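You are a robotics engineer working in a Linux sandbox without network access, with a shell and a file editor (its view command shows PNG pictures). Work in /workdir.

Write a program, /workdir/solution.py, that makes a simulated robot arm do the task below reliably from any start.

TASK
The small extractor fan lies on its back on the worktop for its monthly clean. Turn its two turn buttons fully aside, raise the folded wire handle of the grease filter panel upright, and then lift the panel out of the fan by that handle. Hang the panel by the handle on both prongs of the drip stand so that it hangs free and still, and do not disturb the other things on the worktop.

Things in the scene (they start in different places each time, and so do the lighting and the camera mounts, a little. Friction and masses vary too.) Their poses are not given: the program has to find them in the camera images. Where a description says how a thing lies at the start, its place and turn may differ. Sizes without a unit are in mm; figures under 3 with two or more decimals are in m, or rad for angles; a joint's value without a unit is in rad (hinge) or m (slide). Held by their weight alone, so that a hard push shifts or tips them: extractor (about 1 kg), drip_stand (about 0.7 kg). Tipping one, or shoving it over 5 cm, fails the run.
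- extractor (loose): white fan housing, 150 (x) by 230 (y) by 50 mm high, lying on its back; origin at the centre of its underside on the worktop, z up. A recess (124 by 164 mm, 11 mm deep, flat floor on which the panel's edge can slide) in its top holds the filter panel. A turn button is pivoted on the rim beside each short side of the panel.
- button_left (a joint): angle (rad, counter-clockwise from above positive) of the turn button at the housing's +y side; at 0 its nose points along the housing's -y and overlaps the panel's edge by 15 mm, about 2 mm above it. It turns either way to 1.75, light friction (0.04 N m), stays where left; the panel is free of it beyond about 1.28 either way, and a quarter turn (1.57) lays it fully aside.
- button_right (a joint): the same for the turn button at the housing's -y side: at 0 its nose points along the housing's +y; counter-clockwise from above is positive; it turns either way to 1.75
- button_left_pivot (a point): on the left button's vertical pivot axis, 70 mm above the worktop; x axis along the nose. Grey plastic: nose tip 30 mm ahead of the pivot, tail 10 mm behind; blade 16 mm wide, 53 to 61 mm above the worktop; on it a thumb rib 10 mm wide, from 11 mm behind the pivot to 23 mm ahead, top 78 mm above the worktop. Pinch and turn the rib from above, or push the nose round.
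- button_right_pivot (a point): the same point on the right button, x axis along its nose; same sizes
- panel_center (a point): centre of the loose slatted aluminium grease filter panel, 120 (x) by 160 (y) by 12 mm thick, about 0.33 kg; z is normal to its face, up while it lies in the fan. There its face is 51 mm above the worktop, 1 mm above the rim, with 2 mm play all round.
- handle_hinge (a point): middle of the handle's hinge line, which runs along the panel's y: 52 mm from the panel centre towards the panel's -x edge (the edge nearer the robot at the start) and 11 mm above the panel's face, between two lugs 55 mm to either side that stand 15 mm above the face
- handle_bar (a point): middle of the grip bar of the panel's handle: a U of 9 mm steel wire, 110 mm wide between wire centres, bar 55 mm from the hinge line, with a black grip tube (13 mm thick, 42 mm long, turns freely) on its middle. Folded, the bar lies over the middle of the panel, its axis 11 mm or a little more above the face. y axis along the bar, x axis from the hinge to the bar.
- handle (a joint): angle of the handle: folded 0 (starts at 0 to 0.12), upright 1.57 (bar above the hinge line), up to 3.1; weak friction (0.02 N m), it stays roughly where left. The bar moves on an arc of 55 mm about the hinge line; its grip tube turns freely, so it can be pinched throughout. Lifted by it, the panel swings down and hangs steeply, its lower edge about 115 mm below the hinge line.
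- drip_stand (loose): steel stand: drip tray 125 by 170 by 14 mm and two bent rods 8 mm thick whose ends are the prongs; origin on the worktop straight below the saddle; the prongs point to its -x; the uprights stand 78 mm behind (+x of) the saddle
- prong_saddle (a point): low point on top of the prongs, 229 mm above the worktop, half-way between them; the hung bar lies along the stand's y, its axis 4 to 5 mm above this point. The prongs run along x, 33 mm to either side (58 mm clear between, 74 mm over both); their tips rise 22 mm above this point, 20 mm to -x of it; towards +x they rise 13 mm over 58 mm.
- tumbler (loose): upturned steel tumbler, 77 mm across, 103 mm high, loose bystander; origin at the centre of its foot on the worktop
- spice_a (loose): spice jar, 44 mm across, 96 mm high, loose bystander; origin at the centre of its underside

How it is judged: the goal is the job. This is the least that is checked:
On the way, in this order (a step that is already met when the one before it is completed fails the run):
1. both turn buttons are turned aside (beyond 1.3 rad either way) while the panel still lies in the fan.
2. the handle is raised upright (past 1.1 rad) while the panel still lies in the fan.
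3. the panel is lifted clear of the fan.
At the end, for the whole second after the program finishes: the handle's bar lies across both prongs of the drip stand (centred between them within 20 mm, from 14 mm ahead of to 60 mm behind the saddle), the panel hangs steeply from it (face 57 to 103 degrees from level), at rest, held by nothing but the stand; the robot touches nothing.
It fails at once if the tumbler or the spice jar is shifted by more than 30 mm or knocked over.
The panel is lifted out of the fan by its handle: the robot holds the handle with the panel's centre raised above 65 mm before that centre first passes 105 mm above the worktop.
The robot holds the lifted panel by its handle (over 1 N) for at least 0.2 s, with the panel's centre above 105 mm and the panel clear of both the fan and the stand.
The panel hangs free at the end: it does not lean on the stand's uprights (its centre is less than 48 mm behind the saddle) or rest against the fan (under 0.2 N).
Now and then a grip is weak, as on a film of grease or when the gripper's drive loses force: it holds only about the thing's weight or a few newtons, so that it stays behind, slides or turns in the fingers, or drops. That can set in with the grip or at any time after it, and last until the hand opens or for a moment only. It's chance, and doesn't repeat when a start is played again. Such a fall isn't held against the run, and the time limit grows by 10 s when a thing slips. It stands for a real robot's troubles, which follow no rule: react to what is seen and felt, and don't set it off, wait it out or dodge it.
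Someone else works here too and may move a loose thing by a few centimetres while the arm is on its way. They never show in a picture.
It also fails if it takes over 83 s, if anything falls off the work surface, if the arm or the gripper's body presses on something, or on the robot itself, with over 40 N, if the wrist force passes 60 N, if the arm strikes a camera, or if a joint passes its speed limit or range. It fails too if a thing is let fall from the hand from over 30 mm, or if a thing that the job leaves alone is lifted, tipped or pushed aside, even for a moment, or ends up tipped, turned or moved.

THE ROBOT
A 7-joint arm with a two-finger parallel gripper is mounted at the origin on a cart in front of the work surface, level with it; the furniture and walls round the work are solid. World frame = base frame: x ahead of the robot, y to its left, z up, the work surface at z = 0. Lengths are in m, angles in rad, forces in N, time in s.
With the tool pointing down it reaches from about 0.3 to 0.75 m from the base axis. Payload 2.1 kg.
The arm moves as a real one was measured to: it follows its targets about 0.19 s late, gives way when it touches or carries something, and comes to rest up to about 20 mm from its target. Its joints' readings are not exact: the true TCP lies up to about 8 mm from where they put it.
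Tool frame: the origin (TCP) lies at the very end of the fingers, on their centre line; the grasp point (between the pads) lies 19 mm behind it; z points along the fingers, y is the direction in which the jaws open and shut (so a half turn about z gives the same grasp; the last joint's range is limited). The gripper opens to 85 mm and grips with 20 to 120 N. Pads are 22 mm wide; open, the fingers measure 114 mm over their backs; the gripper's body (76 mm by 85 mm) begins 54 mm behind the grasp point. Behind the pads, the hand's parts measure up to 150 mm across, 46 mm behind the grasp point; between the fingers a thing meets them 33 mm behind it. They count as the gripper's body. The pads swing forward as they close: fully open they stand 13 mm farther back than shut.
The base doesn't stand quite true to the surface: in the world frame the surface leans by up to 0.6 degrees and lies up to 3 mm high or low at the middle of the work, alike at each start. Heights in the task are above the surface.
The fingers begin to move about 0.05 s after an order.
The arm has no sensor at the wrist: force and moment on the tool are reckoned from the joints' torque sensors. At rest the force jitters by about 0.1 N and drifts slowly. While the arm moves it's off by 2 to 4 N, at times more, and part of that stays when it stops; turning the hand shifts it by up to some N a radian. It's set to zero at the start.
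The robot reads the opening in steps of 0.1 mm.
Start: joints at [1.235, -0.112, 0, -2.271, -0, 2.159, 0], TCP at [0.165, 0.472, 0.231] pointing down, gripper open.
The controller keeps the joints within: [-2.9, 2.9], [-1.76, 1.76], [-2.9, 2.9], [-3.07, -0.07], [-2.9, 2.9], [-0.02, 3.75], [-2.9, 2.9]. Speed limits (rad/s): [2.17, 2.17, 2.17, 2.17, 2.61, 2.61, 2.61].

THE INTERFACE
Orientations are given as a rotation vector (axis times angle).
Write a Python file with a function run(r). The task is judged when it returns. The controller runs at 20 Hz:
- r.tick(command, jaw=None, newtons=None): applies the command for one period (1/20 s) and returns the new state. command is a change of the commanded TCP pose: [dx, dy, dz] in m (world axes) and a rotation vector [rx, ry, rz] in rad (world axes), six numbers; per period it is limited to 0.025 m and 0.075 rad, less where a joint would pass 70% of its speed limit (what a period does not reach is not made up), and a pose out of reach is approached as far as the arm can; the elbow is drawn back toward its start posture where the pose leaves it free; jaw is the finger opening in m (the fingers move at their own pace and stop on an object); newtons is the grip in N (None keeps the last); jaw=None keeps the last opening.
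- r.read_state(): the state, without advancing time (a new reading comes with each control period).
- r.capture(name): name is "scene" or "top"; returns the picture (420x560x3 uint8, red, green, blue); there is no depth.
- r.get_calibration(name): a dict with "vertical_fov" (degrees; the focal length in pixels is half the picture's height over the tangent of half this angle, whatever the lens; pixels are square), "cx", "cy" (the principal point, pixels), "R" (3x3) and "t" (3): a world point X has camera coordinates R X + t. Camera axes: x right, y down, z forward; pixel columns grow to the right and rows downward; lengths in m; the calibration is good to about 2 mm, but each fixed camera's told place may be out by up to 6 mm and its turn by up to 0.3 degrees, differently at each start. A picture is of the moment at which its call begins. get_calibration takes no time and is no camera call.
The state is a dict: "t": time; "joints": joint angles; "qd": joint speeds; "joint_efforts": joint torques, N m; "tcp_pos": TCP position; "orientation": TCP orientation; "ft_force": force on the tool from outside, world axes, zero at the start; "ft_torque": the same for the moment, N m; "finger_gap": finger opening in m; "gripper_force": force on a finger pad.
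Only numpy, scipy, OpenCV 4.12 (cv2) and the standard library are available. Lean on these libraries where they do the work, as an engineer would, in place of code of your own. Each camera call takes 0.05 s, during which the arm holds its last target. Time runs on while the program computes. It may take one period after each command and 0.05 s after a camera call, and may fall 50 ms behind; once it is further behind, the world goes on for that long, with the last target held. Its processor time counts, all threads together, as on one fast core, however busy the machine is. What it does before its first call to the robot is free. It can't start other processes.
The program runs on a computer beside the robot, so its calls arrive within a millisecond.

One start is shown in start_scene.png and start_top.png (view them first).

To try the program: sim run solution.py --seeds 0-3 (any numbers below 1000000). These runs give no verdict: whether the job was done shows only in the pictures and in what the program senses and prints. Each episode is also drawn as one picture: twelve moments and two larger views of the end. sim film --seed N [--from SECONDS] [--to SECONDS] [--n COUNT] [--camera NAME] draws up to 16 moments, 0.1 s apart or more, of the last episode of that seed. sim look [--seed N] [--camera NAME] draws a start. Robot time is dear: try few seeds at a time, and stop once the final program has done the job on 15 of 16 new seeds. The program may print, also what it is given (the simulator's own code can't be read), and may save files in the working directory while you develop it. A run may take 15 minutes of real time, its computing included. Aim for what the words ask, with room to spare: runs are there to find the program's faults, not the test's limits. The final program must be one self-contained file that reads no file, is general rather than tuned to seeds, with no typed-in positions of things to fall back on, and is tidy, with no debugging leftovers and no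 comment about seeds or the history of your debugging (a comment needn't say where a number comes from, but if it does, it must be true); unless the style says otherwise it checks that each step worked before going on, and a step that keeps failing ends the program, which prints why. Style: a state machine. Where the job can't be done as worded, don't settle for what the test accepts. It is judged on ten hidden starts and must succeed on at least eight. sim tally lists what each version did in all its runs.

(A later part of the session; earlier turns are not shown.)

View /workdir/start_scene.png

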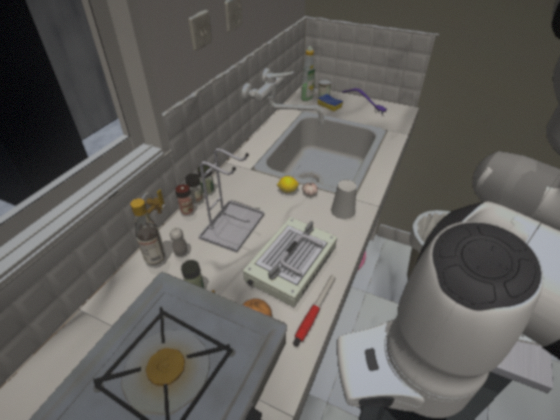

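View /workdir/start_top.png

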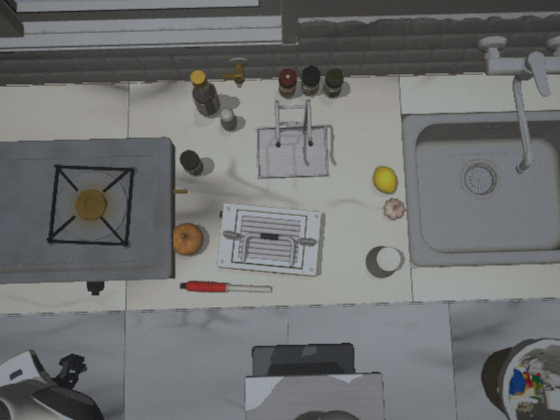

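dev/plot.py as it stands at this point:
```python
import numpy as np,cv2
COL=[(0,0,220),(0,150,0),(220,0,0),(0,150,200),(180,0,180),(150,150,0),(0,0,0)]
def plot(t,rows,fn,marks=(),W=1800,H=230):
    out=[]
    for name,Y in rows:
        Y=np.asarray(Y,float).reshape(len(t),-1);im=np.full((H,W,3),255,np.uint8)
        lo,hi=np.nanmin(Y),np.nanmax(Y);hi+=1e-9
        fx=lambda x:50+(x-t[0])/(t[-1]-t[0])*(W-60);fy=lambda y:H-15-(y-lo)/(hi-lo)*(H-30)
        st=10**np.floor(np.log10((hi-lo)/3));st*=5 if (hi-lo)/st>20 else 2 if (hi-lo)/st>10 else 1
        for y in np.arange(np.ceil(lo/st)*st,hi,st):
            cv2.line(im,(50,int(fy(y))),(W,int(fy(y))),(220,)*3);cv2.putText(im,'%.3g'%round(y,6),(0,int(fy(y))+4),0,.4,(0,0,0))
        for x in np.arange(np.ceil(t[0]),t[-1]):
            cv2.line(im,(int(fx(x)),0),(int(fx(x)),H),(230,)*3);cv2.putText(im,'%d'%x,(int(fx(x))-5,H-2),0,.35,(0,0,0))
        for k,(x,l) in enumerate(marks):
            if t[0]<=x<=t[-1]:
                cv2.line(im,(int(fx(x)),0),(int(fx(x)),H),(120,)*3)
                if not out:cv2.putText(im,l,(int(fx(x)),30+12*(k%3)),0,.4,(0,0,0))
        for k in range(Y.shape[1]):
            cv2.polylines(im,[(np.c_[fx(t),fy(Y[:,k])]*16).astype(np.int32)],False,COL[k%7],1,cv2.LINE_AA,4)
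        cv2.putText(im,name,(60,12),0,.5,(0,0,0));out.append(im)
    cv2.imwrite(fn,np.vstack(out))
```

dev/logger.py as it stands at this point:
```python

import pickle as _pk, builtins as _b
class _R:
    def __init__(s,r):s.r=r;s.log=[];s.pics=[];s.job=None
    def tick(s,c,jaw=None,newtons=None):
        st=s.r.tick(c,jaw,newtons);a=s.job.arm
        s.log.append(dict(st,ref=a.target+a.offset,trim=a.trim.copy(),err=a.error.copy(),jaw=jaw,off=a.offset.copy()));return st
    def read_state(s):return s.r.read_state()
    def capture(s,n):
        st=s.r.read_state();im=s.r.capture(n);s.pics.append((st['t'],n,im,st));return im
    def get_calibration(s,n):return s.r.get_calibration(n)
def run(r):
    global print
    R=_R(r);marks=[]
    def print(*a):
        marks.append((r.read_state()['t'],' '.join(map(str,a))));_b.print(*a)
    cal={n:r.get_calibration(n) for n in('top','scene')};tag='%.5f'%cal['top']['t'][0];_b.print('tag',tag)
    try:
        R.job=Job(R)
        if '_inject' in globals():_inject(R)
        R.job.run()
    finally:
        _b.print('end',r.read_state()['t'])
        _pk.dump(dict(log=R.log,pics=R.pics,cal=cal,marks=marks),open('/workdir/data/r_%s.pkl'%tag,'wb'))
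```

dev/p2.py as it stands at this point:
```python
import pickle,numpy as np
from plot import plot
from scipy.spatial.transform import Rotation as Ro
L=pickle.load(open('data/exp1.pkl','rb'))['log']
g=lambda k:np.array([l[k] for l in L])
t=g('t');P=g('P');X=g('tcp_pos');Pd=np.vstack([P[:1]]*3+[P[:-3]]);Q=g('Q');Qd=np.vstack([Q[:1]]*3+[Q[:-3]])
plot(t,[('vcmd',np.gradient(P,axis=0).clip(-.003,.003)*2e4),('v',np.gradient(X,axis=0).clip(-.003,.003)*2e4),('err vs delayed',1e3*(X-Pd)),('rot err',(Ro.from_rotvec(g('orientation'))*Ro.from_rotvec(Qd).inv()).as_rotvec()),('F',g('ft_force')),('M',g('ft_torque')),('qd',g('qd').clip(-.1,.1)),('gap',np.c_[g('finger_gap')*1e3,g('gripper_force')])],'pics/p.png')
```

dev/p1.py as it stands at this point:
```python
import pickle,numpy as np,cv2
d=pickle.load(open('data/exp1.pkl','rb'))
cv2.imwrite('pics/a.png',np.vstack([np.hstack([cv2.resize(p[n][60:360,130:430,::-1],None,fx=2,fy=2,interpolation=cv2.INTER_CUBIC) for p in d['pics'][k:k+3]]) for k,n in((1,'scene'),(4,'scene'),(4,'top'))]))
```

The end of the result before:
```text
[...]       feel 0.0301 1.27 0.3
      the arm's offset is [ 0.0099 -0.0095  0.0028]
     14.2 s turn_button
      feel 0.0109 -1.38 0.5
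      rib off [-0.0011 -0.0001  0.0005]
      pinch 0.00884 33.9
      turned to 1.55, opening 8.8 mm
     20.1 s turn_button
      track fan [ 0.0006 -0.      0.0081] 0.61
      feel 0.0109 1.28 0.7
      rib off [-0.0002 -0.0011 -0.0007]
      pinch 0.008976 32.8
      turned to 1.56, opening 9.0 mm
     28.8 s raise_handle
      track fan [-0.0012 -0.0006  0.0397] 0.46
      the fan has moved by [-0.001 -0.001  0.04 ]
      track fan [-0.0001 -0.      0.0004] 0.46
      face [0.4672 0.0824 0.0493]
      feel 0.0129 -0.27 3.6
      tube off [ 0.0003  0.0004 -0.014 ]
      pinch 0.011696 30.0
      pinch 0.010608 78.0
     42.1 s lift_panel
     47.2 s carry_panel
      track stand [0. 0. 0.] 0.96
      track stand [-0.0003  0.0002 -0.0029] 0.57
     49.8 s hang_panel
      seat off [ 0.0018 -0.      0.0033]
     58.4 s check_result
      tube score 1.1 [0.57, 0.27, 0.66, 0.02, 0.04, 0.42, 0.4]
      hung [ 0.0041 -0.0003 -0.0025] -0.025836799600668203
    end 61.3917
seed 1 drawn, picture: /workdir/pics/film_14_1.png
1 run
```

```bash
cd /workdir; cat > dev/pl.py <<'E'
import pickle,sys,numpy as np
from plot import plot
d=pickle.load(open('data/r_%s.pkl'%sys.argv[1],'rb'));a,b=map(float,sys.argv[2:4])
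L=[l for l in d['log'] if a<=l['t']<=b]
g=lambda k:np.array([l[k] for l in L])
t=g('t');X=g('tcp_pos')-g('off')
m=[(x,s.split()[2]) for x,s in d['marks'] if ' s ' in s[:9]]
plot(t,[('pos rel',1e3*(X-np.median(X,0)).clip(-.12,.2)),('v',(np.gradient(X,t,axis=0)*1e3).clip(-80,80)),('err',1e3*g('err')[:,:3]),('trim',1e3*g('trim')[:,:3]),('rot err',g('err')[:,3:]),('F',g('ft_force')),('gap',np.c_[g('finger_gap')*1e3,g('jaw')*1e3].clip(0,56)),('grip',g('gripper_force'))],'pics/p.png',m)
E
cat > dev/im.py <<'E'
import pickle,sys,numpy as np,cv2
d=pickle.load(open('data/r_%s.pkl'%sys.argv[1],'rb'));a,b=map(float,sys.argv[2:4]);o=[];last={}
for t,n,im,s in d['pics']:
    if a<=t<=b and t-last.get(n,-9)>1 and (len(sys.argv)<5 or n==sys.argv[4]):
        last[n]=t;c=cv2.resize(im[90:330,170:410,::-1] if n=='scene' else im[70:310,170:410,::-1],None,fx=2.5,fy=2.5,interpolation=cv2.INTER_CUBIC);cv2.putText(c,'%.1f'%t,(5,25),0,.8,(0,0,255),2);o.append(c)
while len(o)%3:o.append(o[0]*0)
cv2.imwrite('pics/a.png',np.vstack([np.hstack(o[i:i+3]) for i in range(0,len(o),3)]))
E
python3 dev/pl.py 0.06124 3 42; cp pics/p.png pics/p2.png; python3 dev/pl.py 0.06124 41 62; python3 dev/im.py 0.06124 30 62 scene
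```

View /workdir/pics/film_14_1.png

View /workdir/pics/p2.png

View /workdir/pics/p.png

View /workdir/pics/a.png

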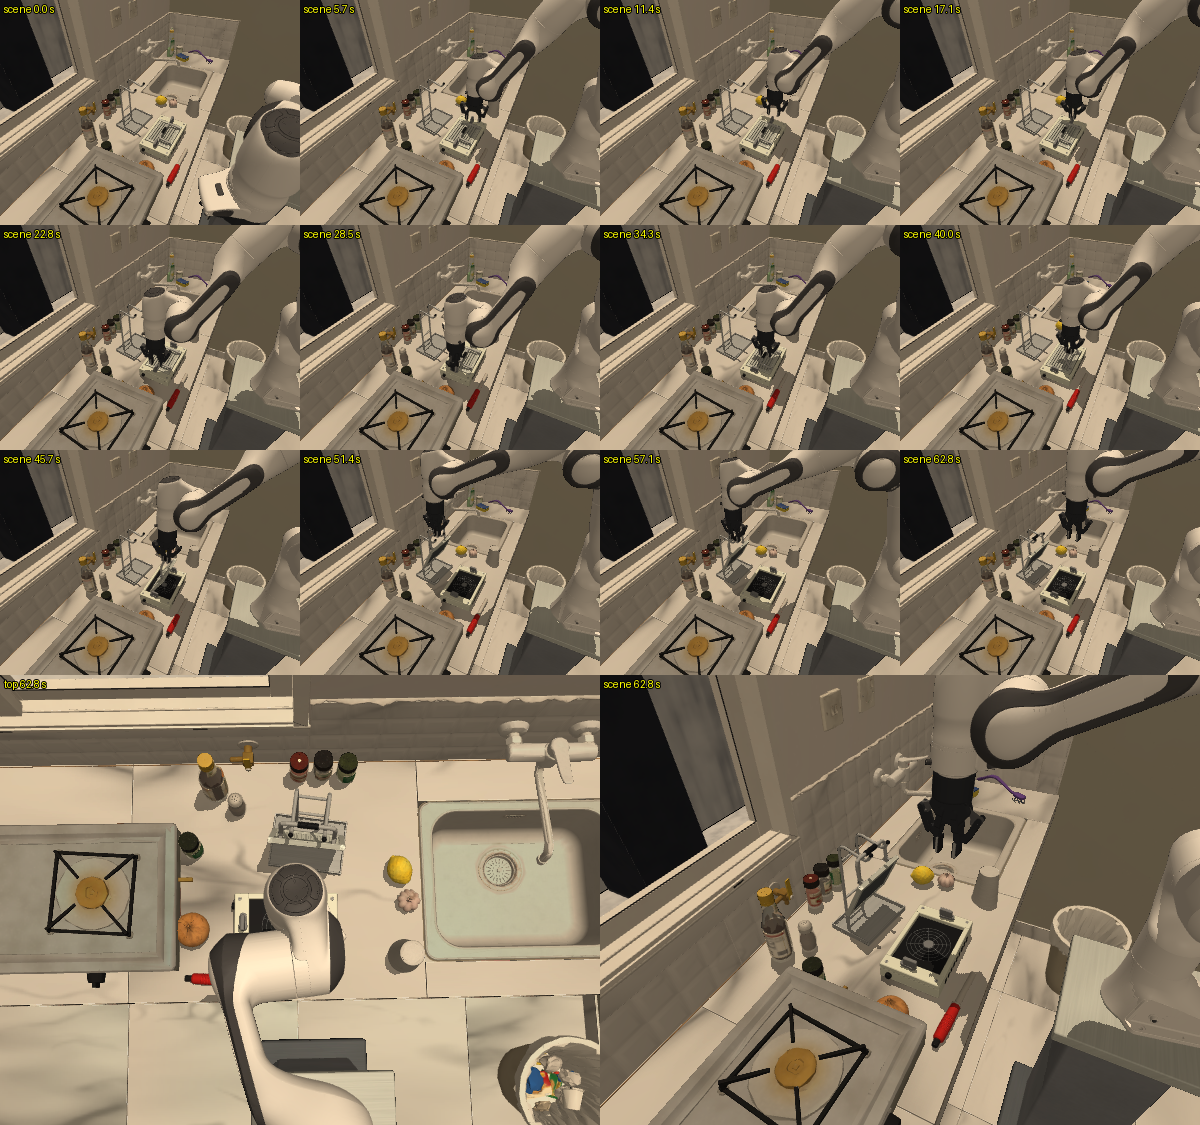

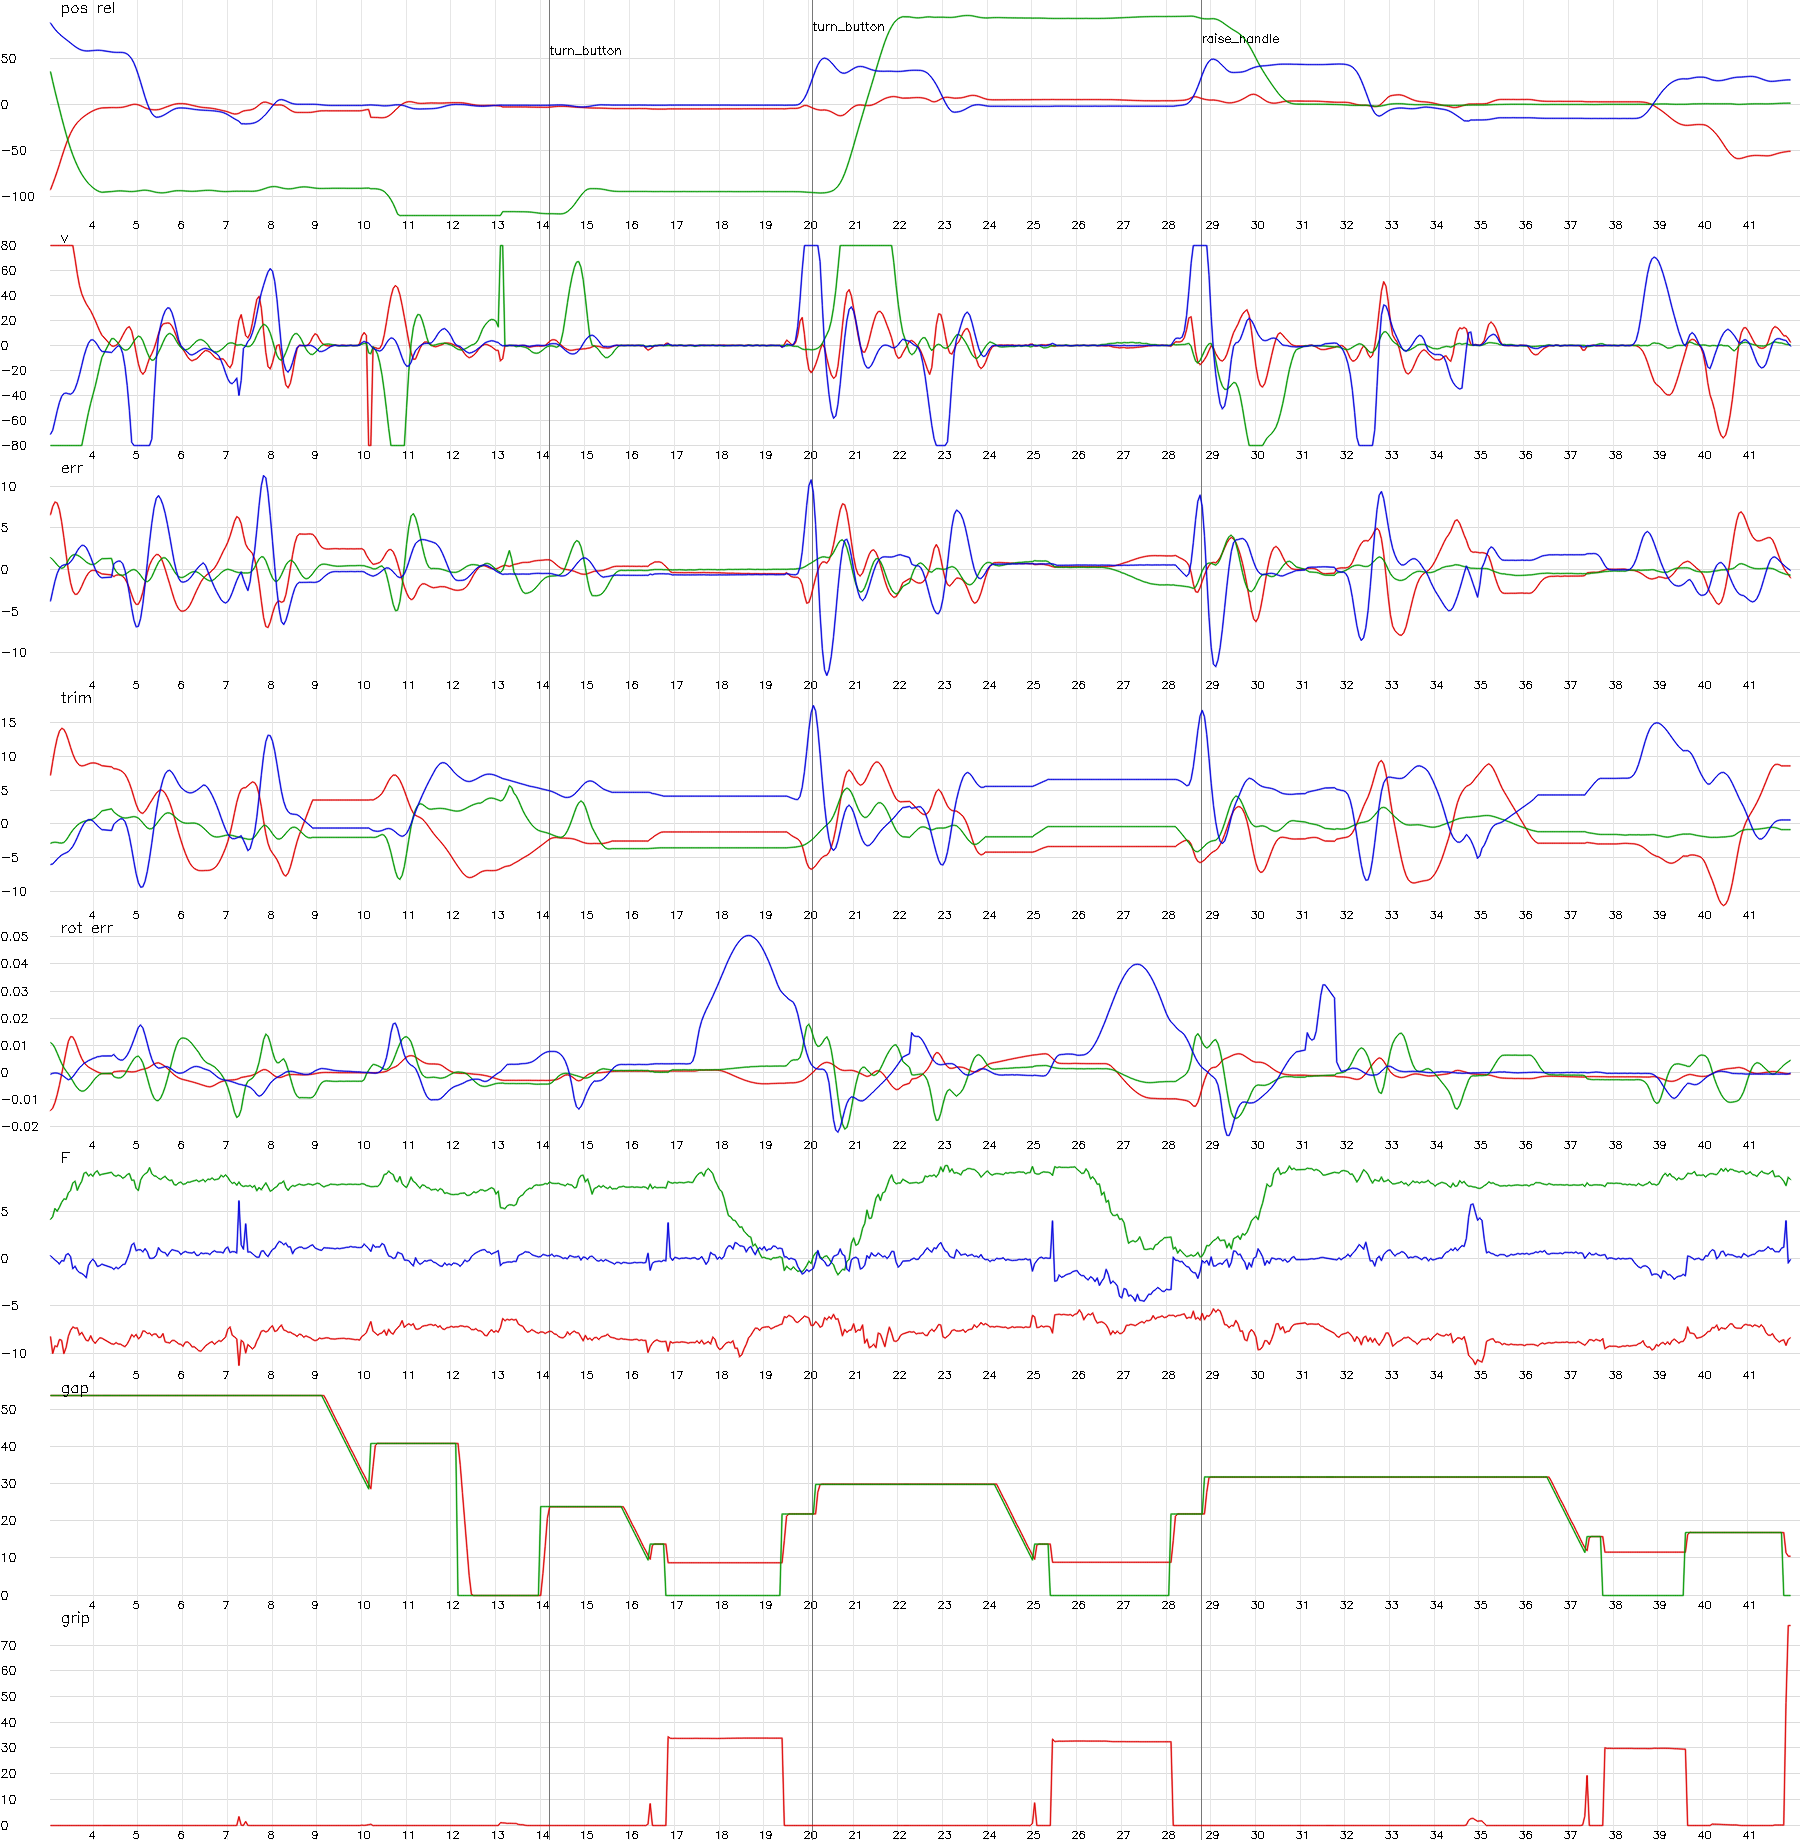

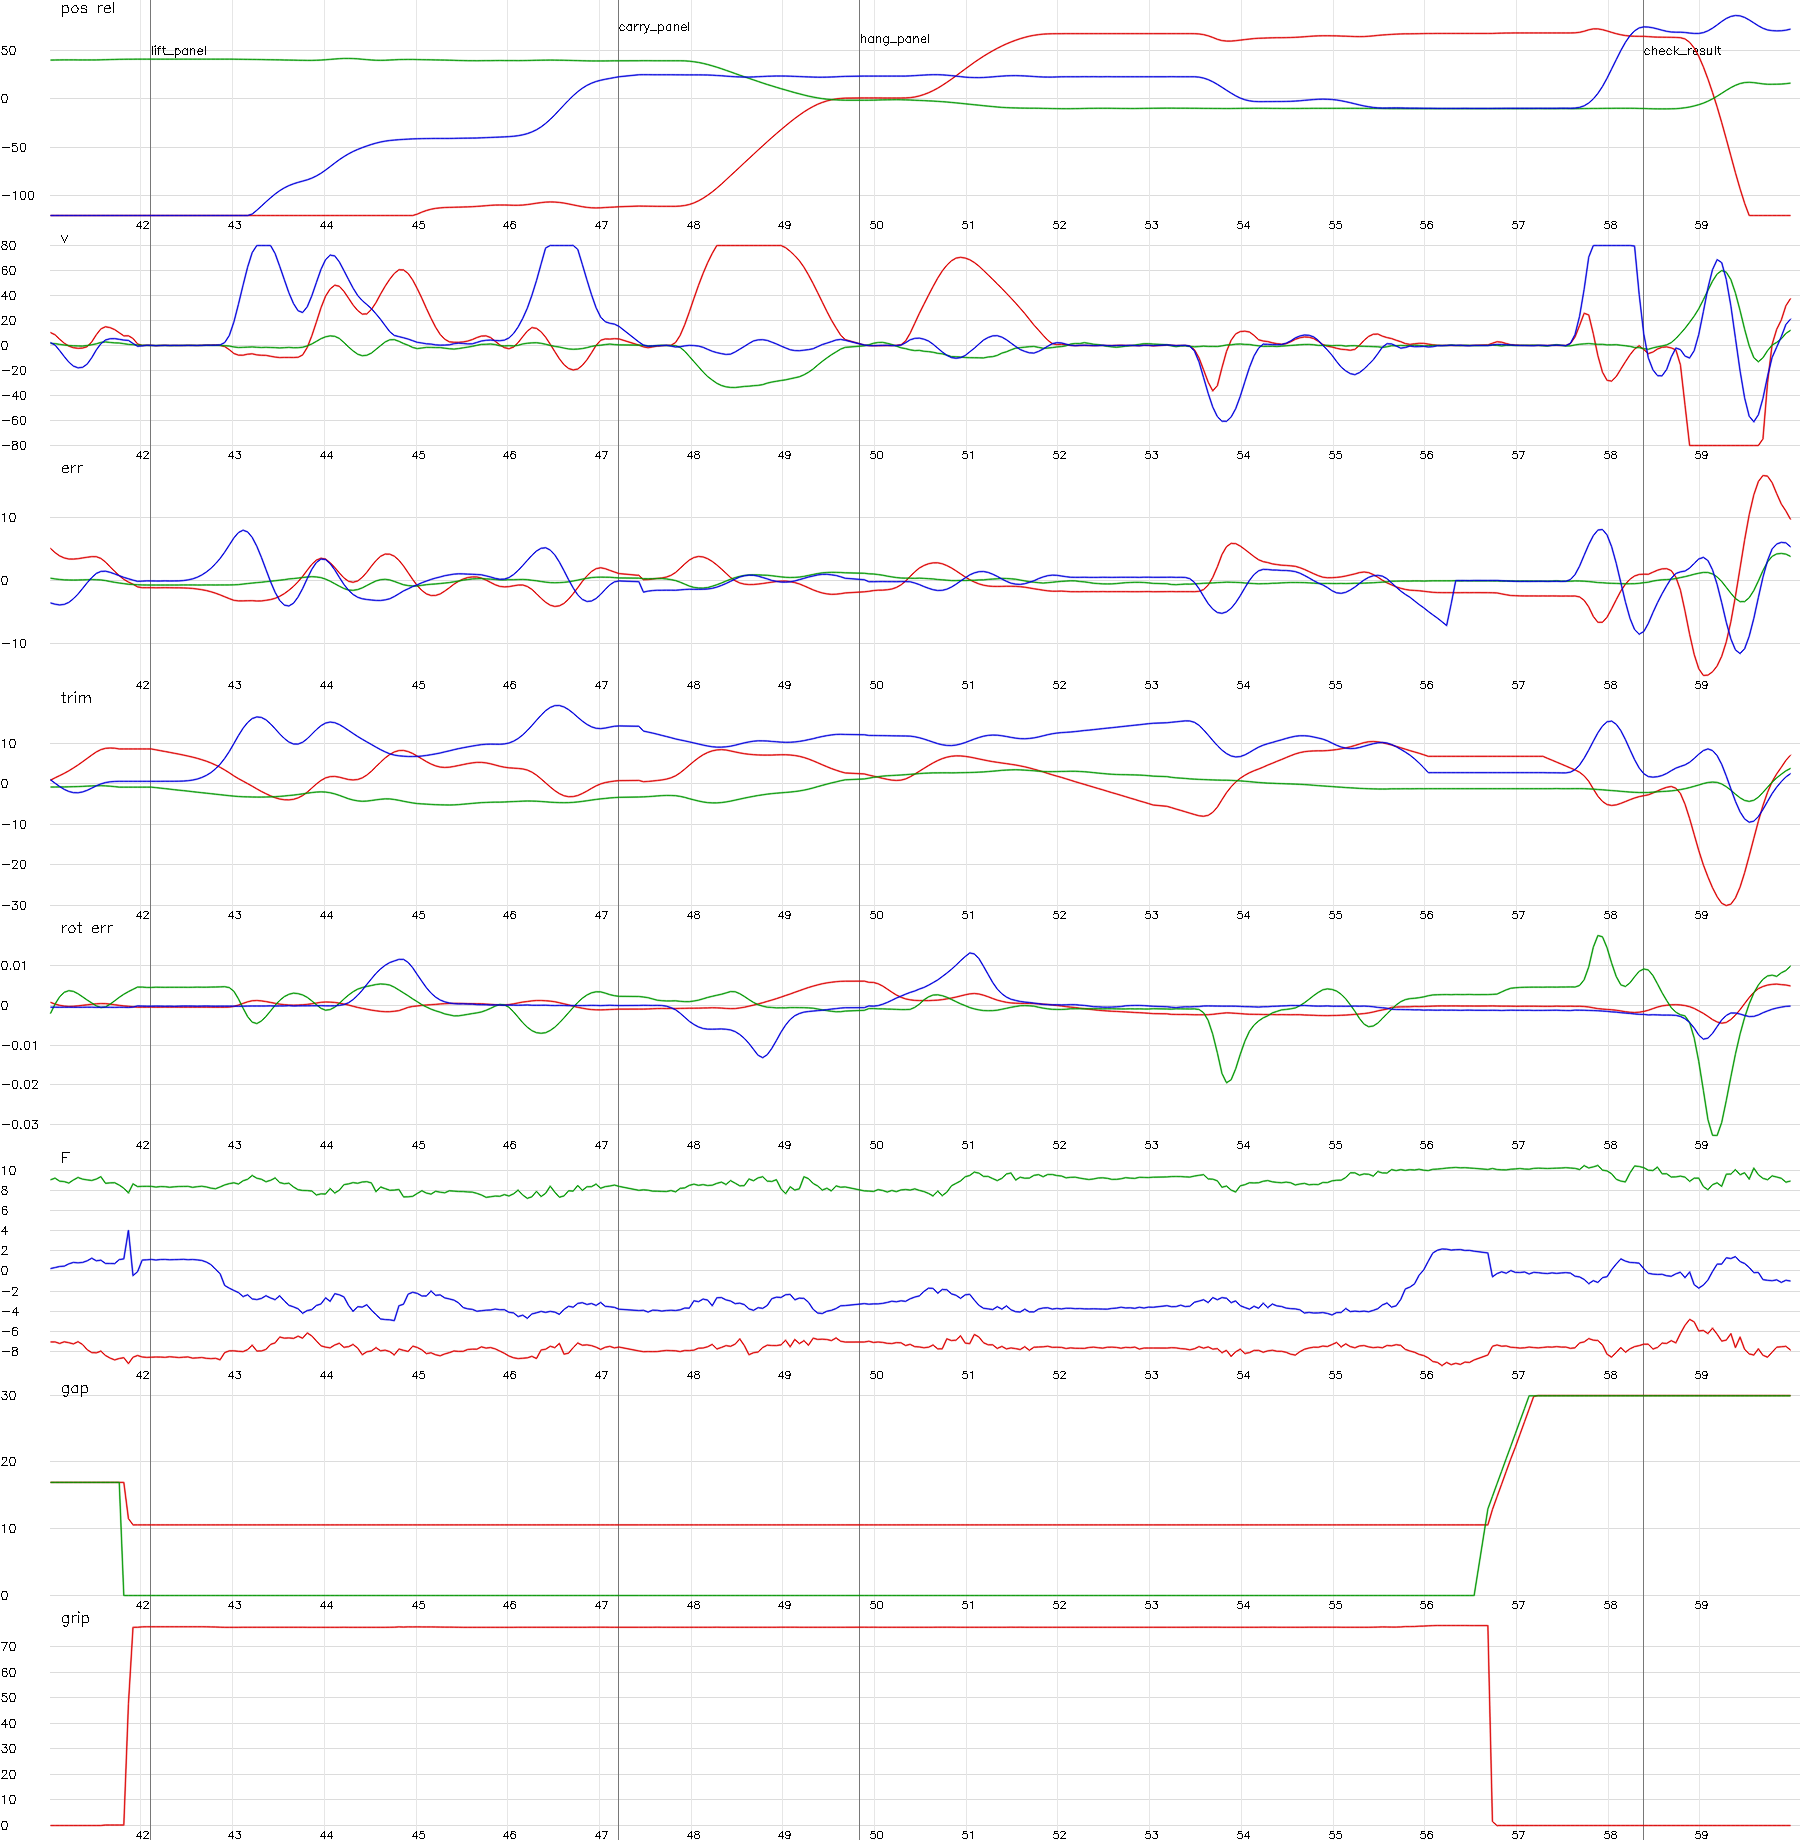

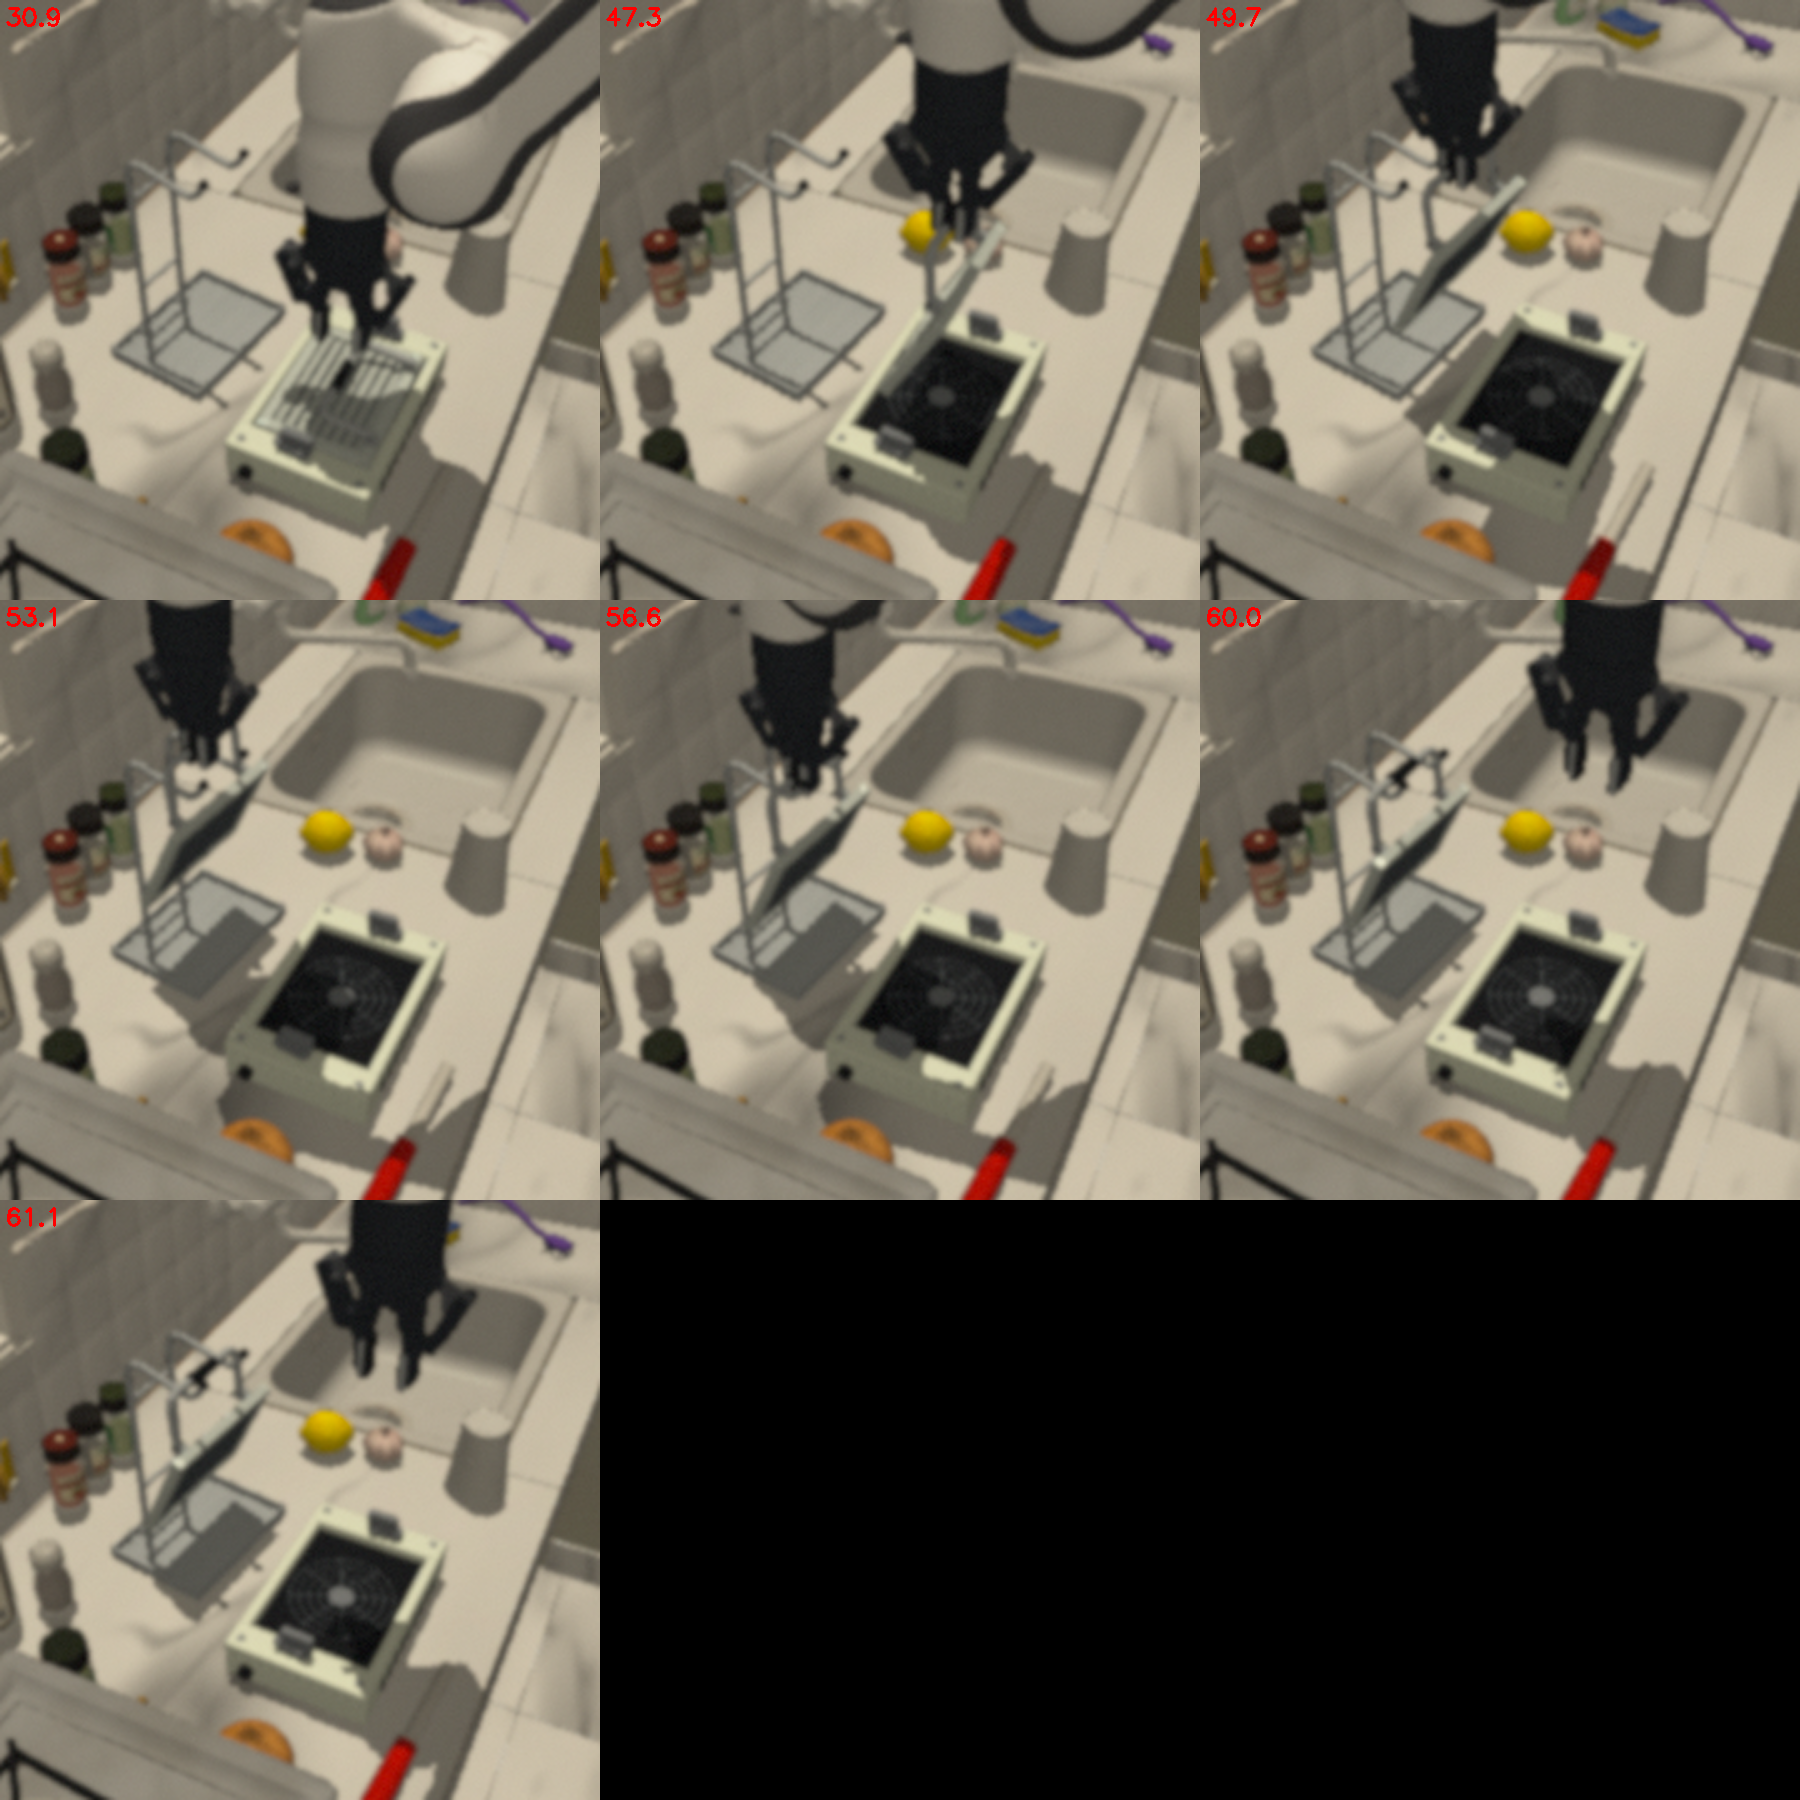

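```bash
cd /workdir; cat > dev/ident.py <<'E'
import pickle,sys,numpy as np,cv2;sys.path.insert(0,'.')
from scipy.spatial.transform import Rotation as Ro
from plot import plot
DH=[(0,.333,0),(0,0,-1),(0,.316,1),(.0825,0,1),(-.0825,.384,-1),(0,0,1),(.088,0,1)]
def frames(q):
    T=np.eye(4);o=[]
    for (a,d,al),t in zip(DH,q):
        ca,sa=(1,0) if al==0 else (0,al);c,s=np.cos(t),np.sin(t)
        T=T@np.array([[c,-s,0,a],[s*ca,c*ca,-sa,-sa*d],[s*sa,c*sa,ca,ca*d],[0,0,0,1]]);o.append(T)
    return o
def jac(q,p):
    return np.array([np.r_[np.cross(T[:3,2],p-T[:3,3]),T[:3,2]] for T in frames(q)]).T
if __name__=='__main__':
  L=pickle.load(open('data/exp1.pkl','rb'))['log']
  for l in L[::150]:
    T=frames(l['joints'])[-1];print(T[:3,:3].T@(l['tcp_pos']-T[:3,3]),(Ro.from_matrix(T[:3,:3]).inv()*Ro.from_rotvec(l['orientation'])).as_rotvec(),l['joints'].round(2))
  D=np.array([np.linalg.pinv(jac(l['joints'],l['tcp_pos']))@np.r_[l['P']-l['tcp_pos'],(Ro.from_rotvec(l['Q'])*Ro.from_rotvec(l['orientation']).inv()).as_rotvec()] for l in L])
  t=np.array([l['t'] for l in L]);V=np.array([l['qd'] for l in L]);A=np.gradient(V,t,axis=0);R=D*0
  for j in range(7):
   for sh in(0,1,2):
    v=np.roll(V[:,j],-sh);a=np.roll(A[:,j],-sh);m=(abs(v)>.012)&(t>3.5)
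    X=np.c_[v,np.sign(v),a,v*0+1];c=np.linalg.lstsq(X[m],D[m,j],rcond=None)[0];print(j+1,sh,m.sum(),c.round(4),(X[m]@c-D[m,j]).std().round(4))
    if sh==1:R[:,j]=D[:,j]-c[0]*v-c[2]*a
  plot(t[70:],[('j%d'%(j+1),np.c_[R[70:,j],V[70:,j].clip(-.1,.1)*.1]) for j in range(7)],'pics/p.png')
E
python3 dev/ident.py
```

View /workdir/pics/p.png

```text
[-3.42119246e-17 -6.64031144e-16  2.80400000e-01] [ 2.03504748e-15  1.67617656e-16 -1.14866561e-16] [ 1.23 -0.11 -0.   -2.27 -0.    2.16  0.  ]
[-1.56074178e-16 -6.31141969e-16  2.80400000e-01] [ 2.04263689e-15 -4.41920806e-16  1.37422625e-17] [ 0.48  0.1  -0.11 -2.37  0.01  2.45  0.26]
[ 6.52366319e-16 -1.55940946e-16  2.80400000e-01] [ 3.46944695e-16  1.56298585e-15 -1.75911802e-17] [ 0.2   0.07 -0.03 -2.42  0.01  2.47 -1.4 ]
[ 6.76366322e-16 -1.41255934e-16  2.80400000e-01] [ 1.47302418e-16  1.40379787e-15 -3.36720584e-16] [ 0.19  0.01 -0.01 -2.45  0.01  2.45 -1.39]
1 0 201 [0.1593 0.0012 0.0185 0.003 ] 0.0044
1 1 200 [0.164  0.0015 0.0122 0.0034] 0.0043
1 2 199 [0.167  0.0016 0.0051 0.0036] 0.0042
2 0 163 [ 0.2078  0.0187  0.0322 -0.0108] 0.0087
2 1 163 [ 0.2203  0.0177  0.0219 -0.0111] 0.0081
2 2 163 [ 0.2278  0.017   0.0106 -0.0113] 0.008
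3 0 173 [ 0.0669  0.004   0.0075 -0.0065] 0.0037
3 1 172 [ 0.071   0.0039  0.0019 -0.0066] 0.0037
3 2 171 [ 0.0733  0.0038 -0.0047 -0.0065] 0.0037
4 0 142 [ 0.2506  0.0155  0.02   -0.0046] 0.0119
4 1 142 [ 0.2598  0.0143  0.0093 -0.0053] 0.0118
4 2 142 [ 0.2648  0.0133 -0.002  -0.0059] 0.012
5 0 19 [ 0.1536  0.007  -0.0074  0.007 ] 0.0003
5 1 19 [ 0.1458  0.0071 -0.0144  0.0071] 0.0003
5 2 19 [ 0.1306  0.0072 -0.0207  0.0072] 0.0004
6 0 87 [ 0.1604  0.0281  0.0137 -0.0012] 0.0047
6 1 87 [ 0.1665  0.0276  0.006  -0.0013] 0.0047
6 2 87 [ 0.168   0.0273 -0.0026 -0.0014] 0.0049
7 0 131 [0.1792 0.0211 0.0132 0.0049] 0.0038
7 1 131 [0.1811 0.0206 0.0043 0.0048] 0.0039
7 2 131 [ 0.181   0.0207 -0.005   0.0047] 0.0038
```

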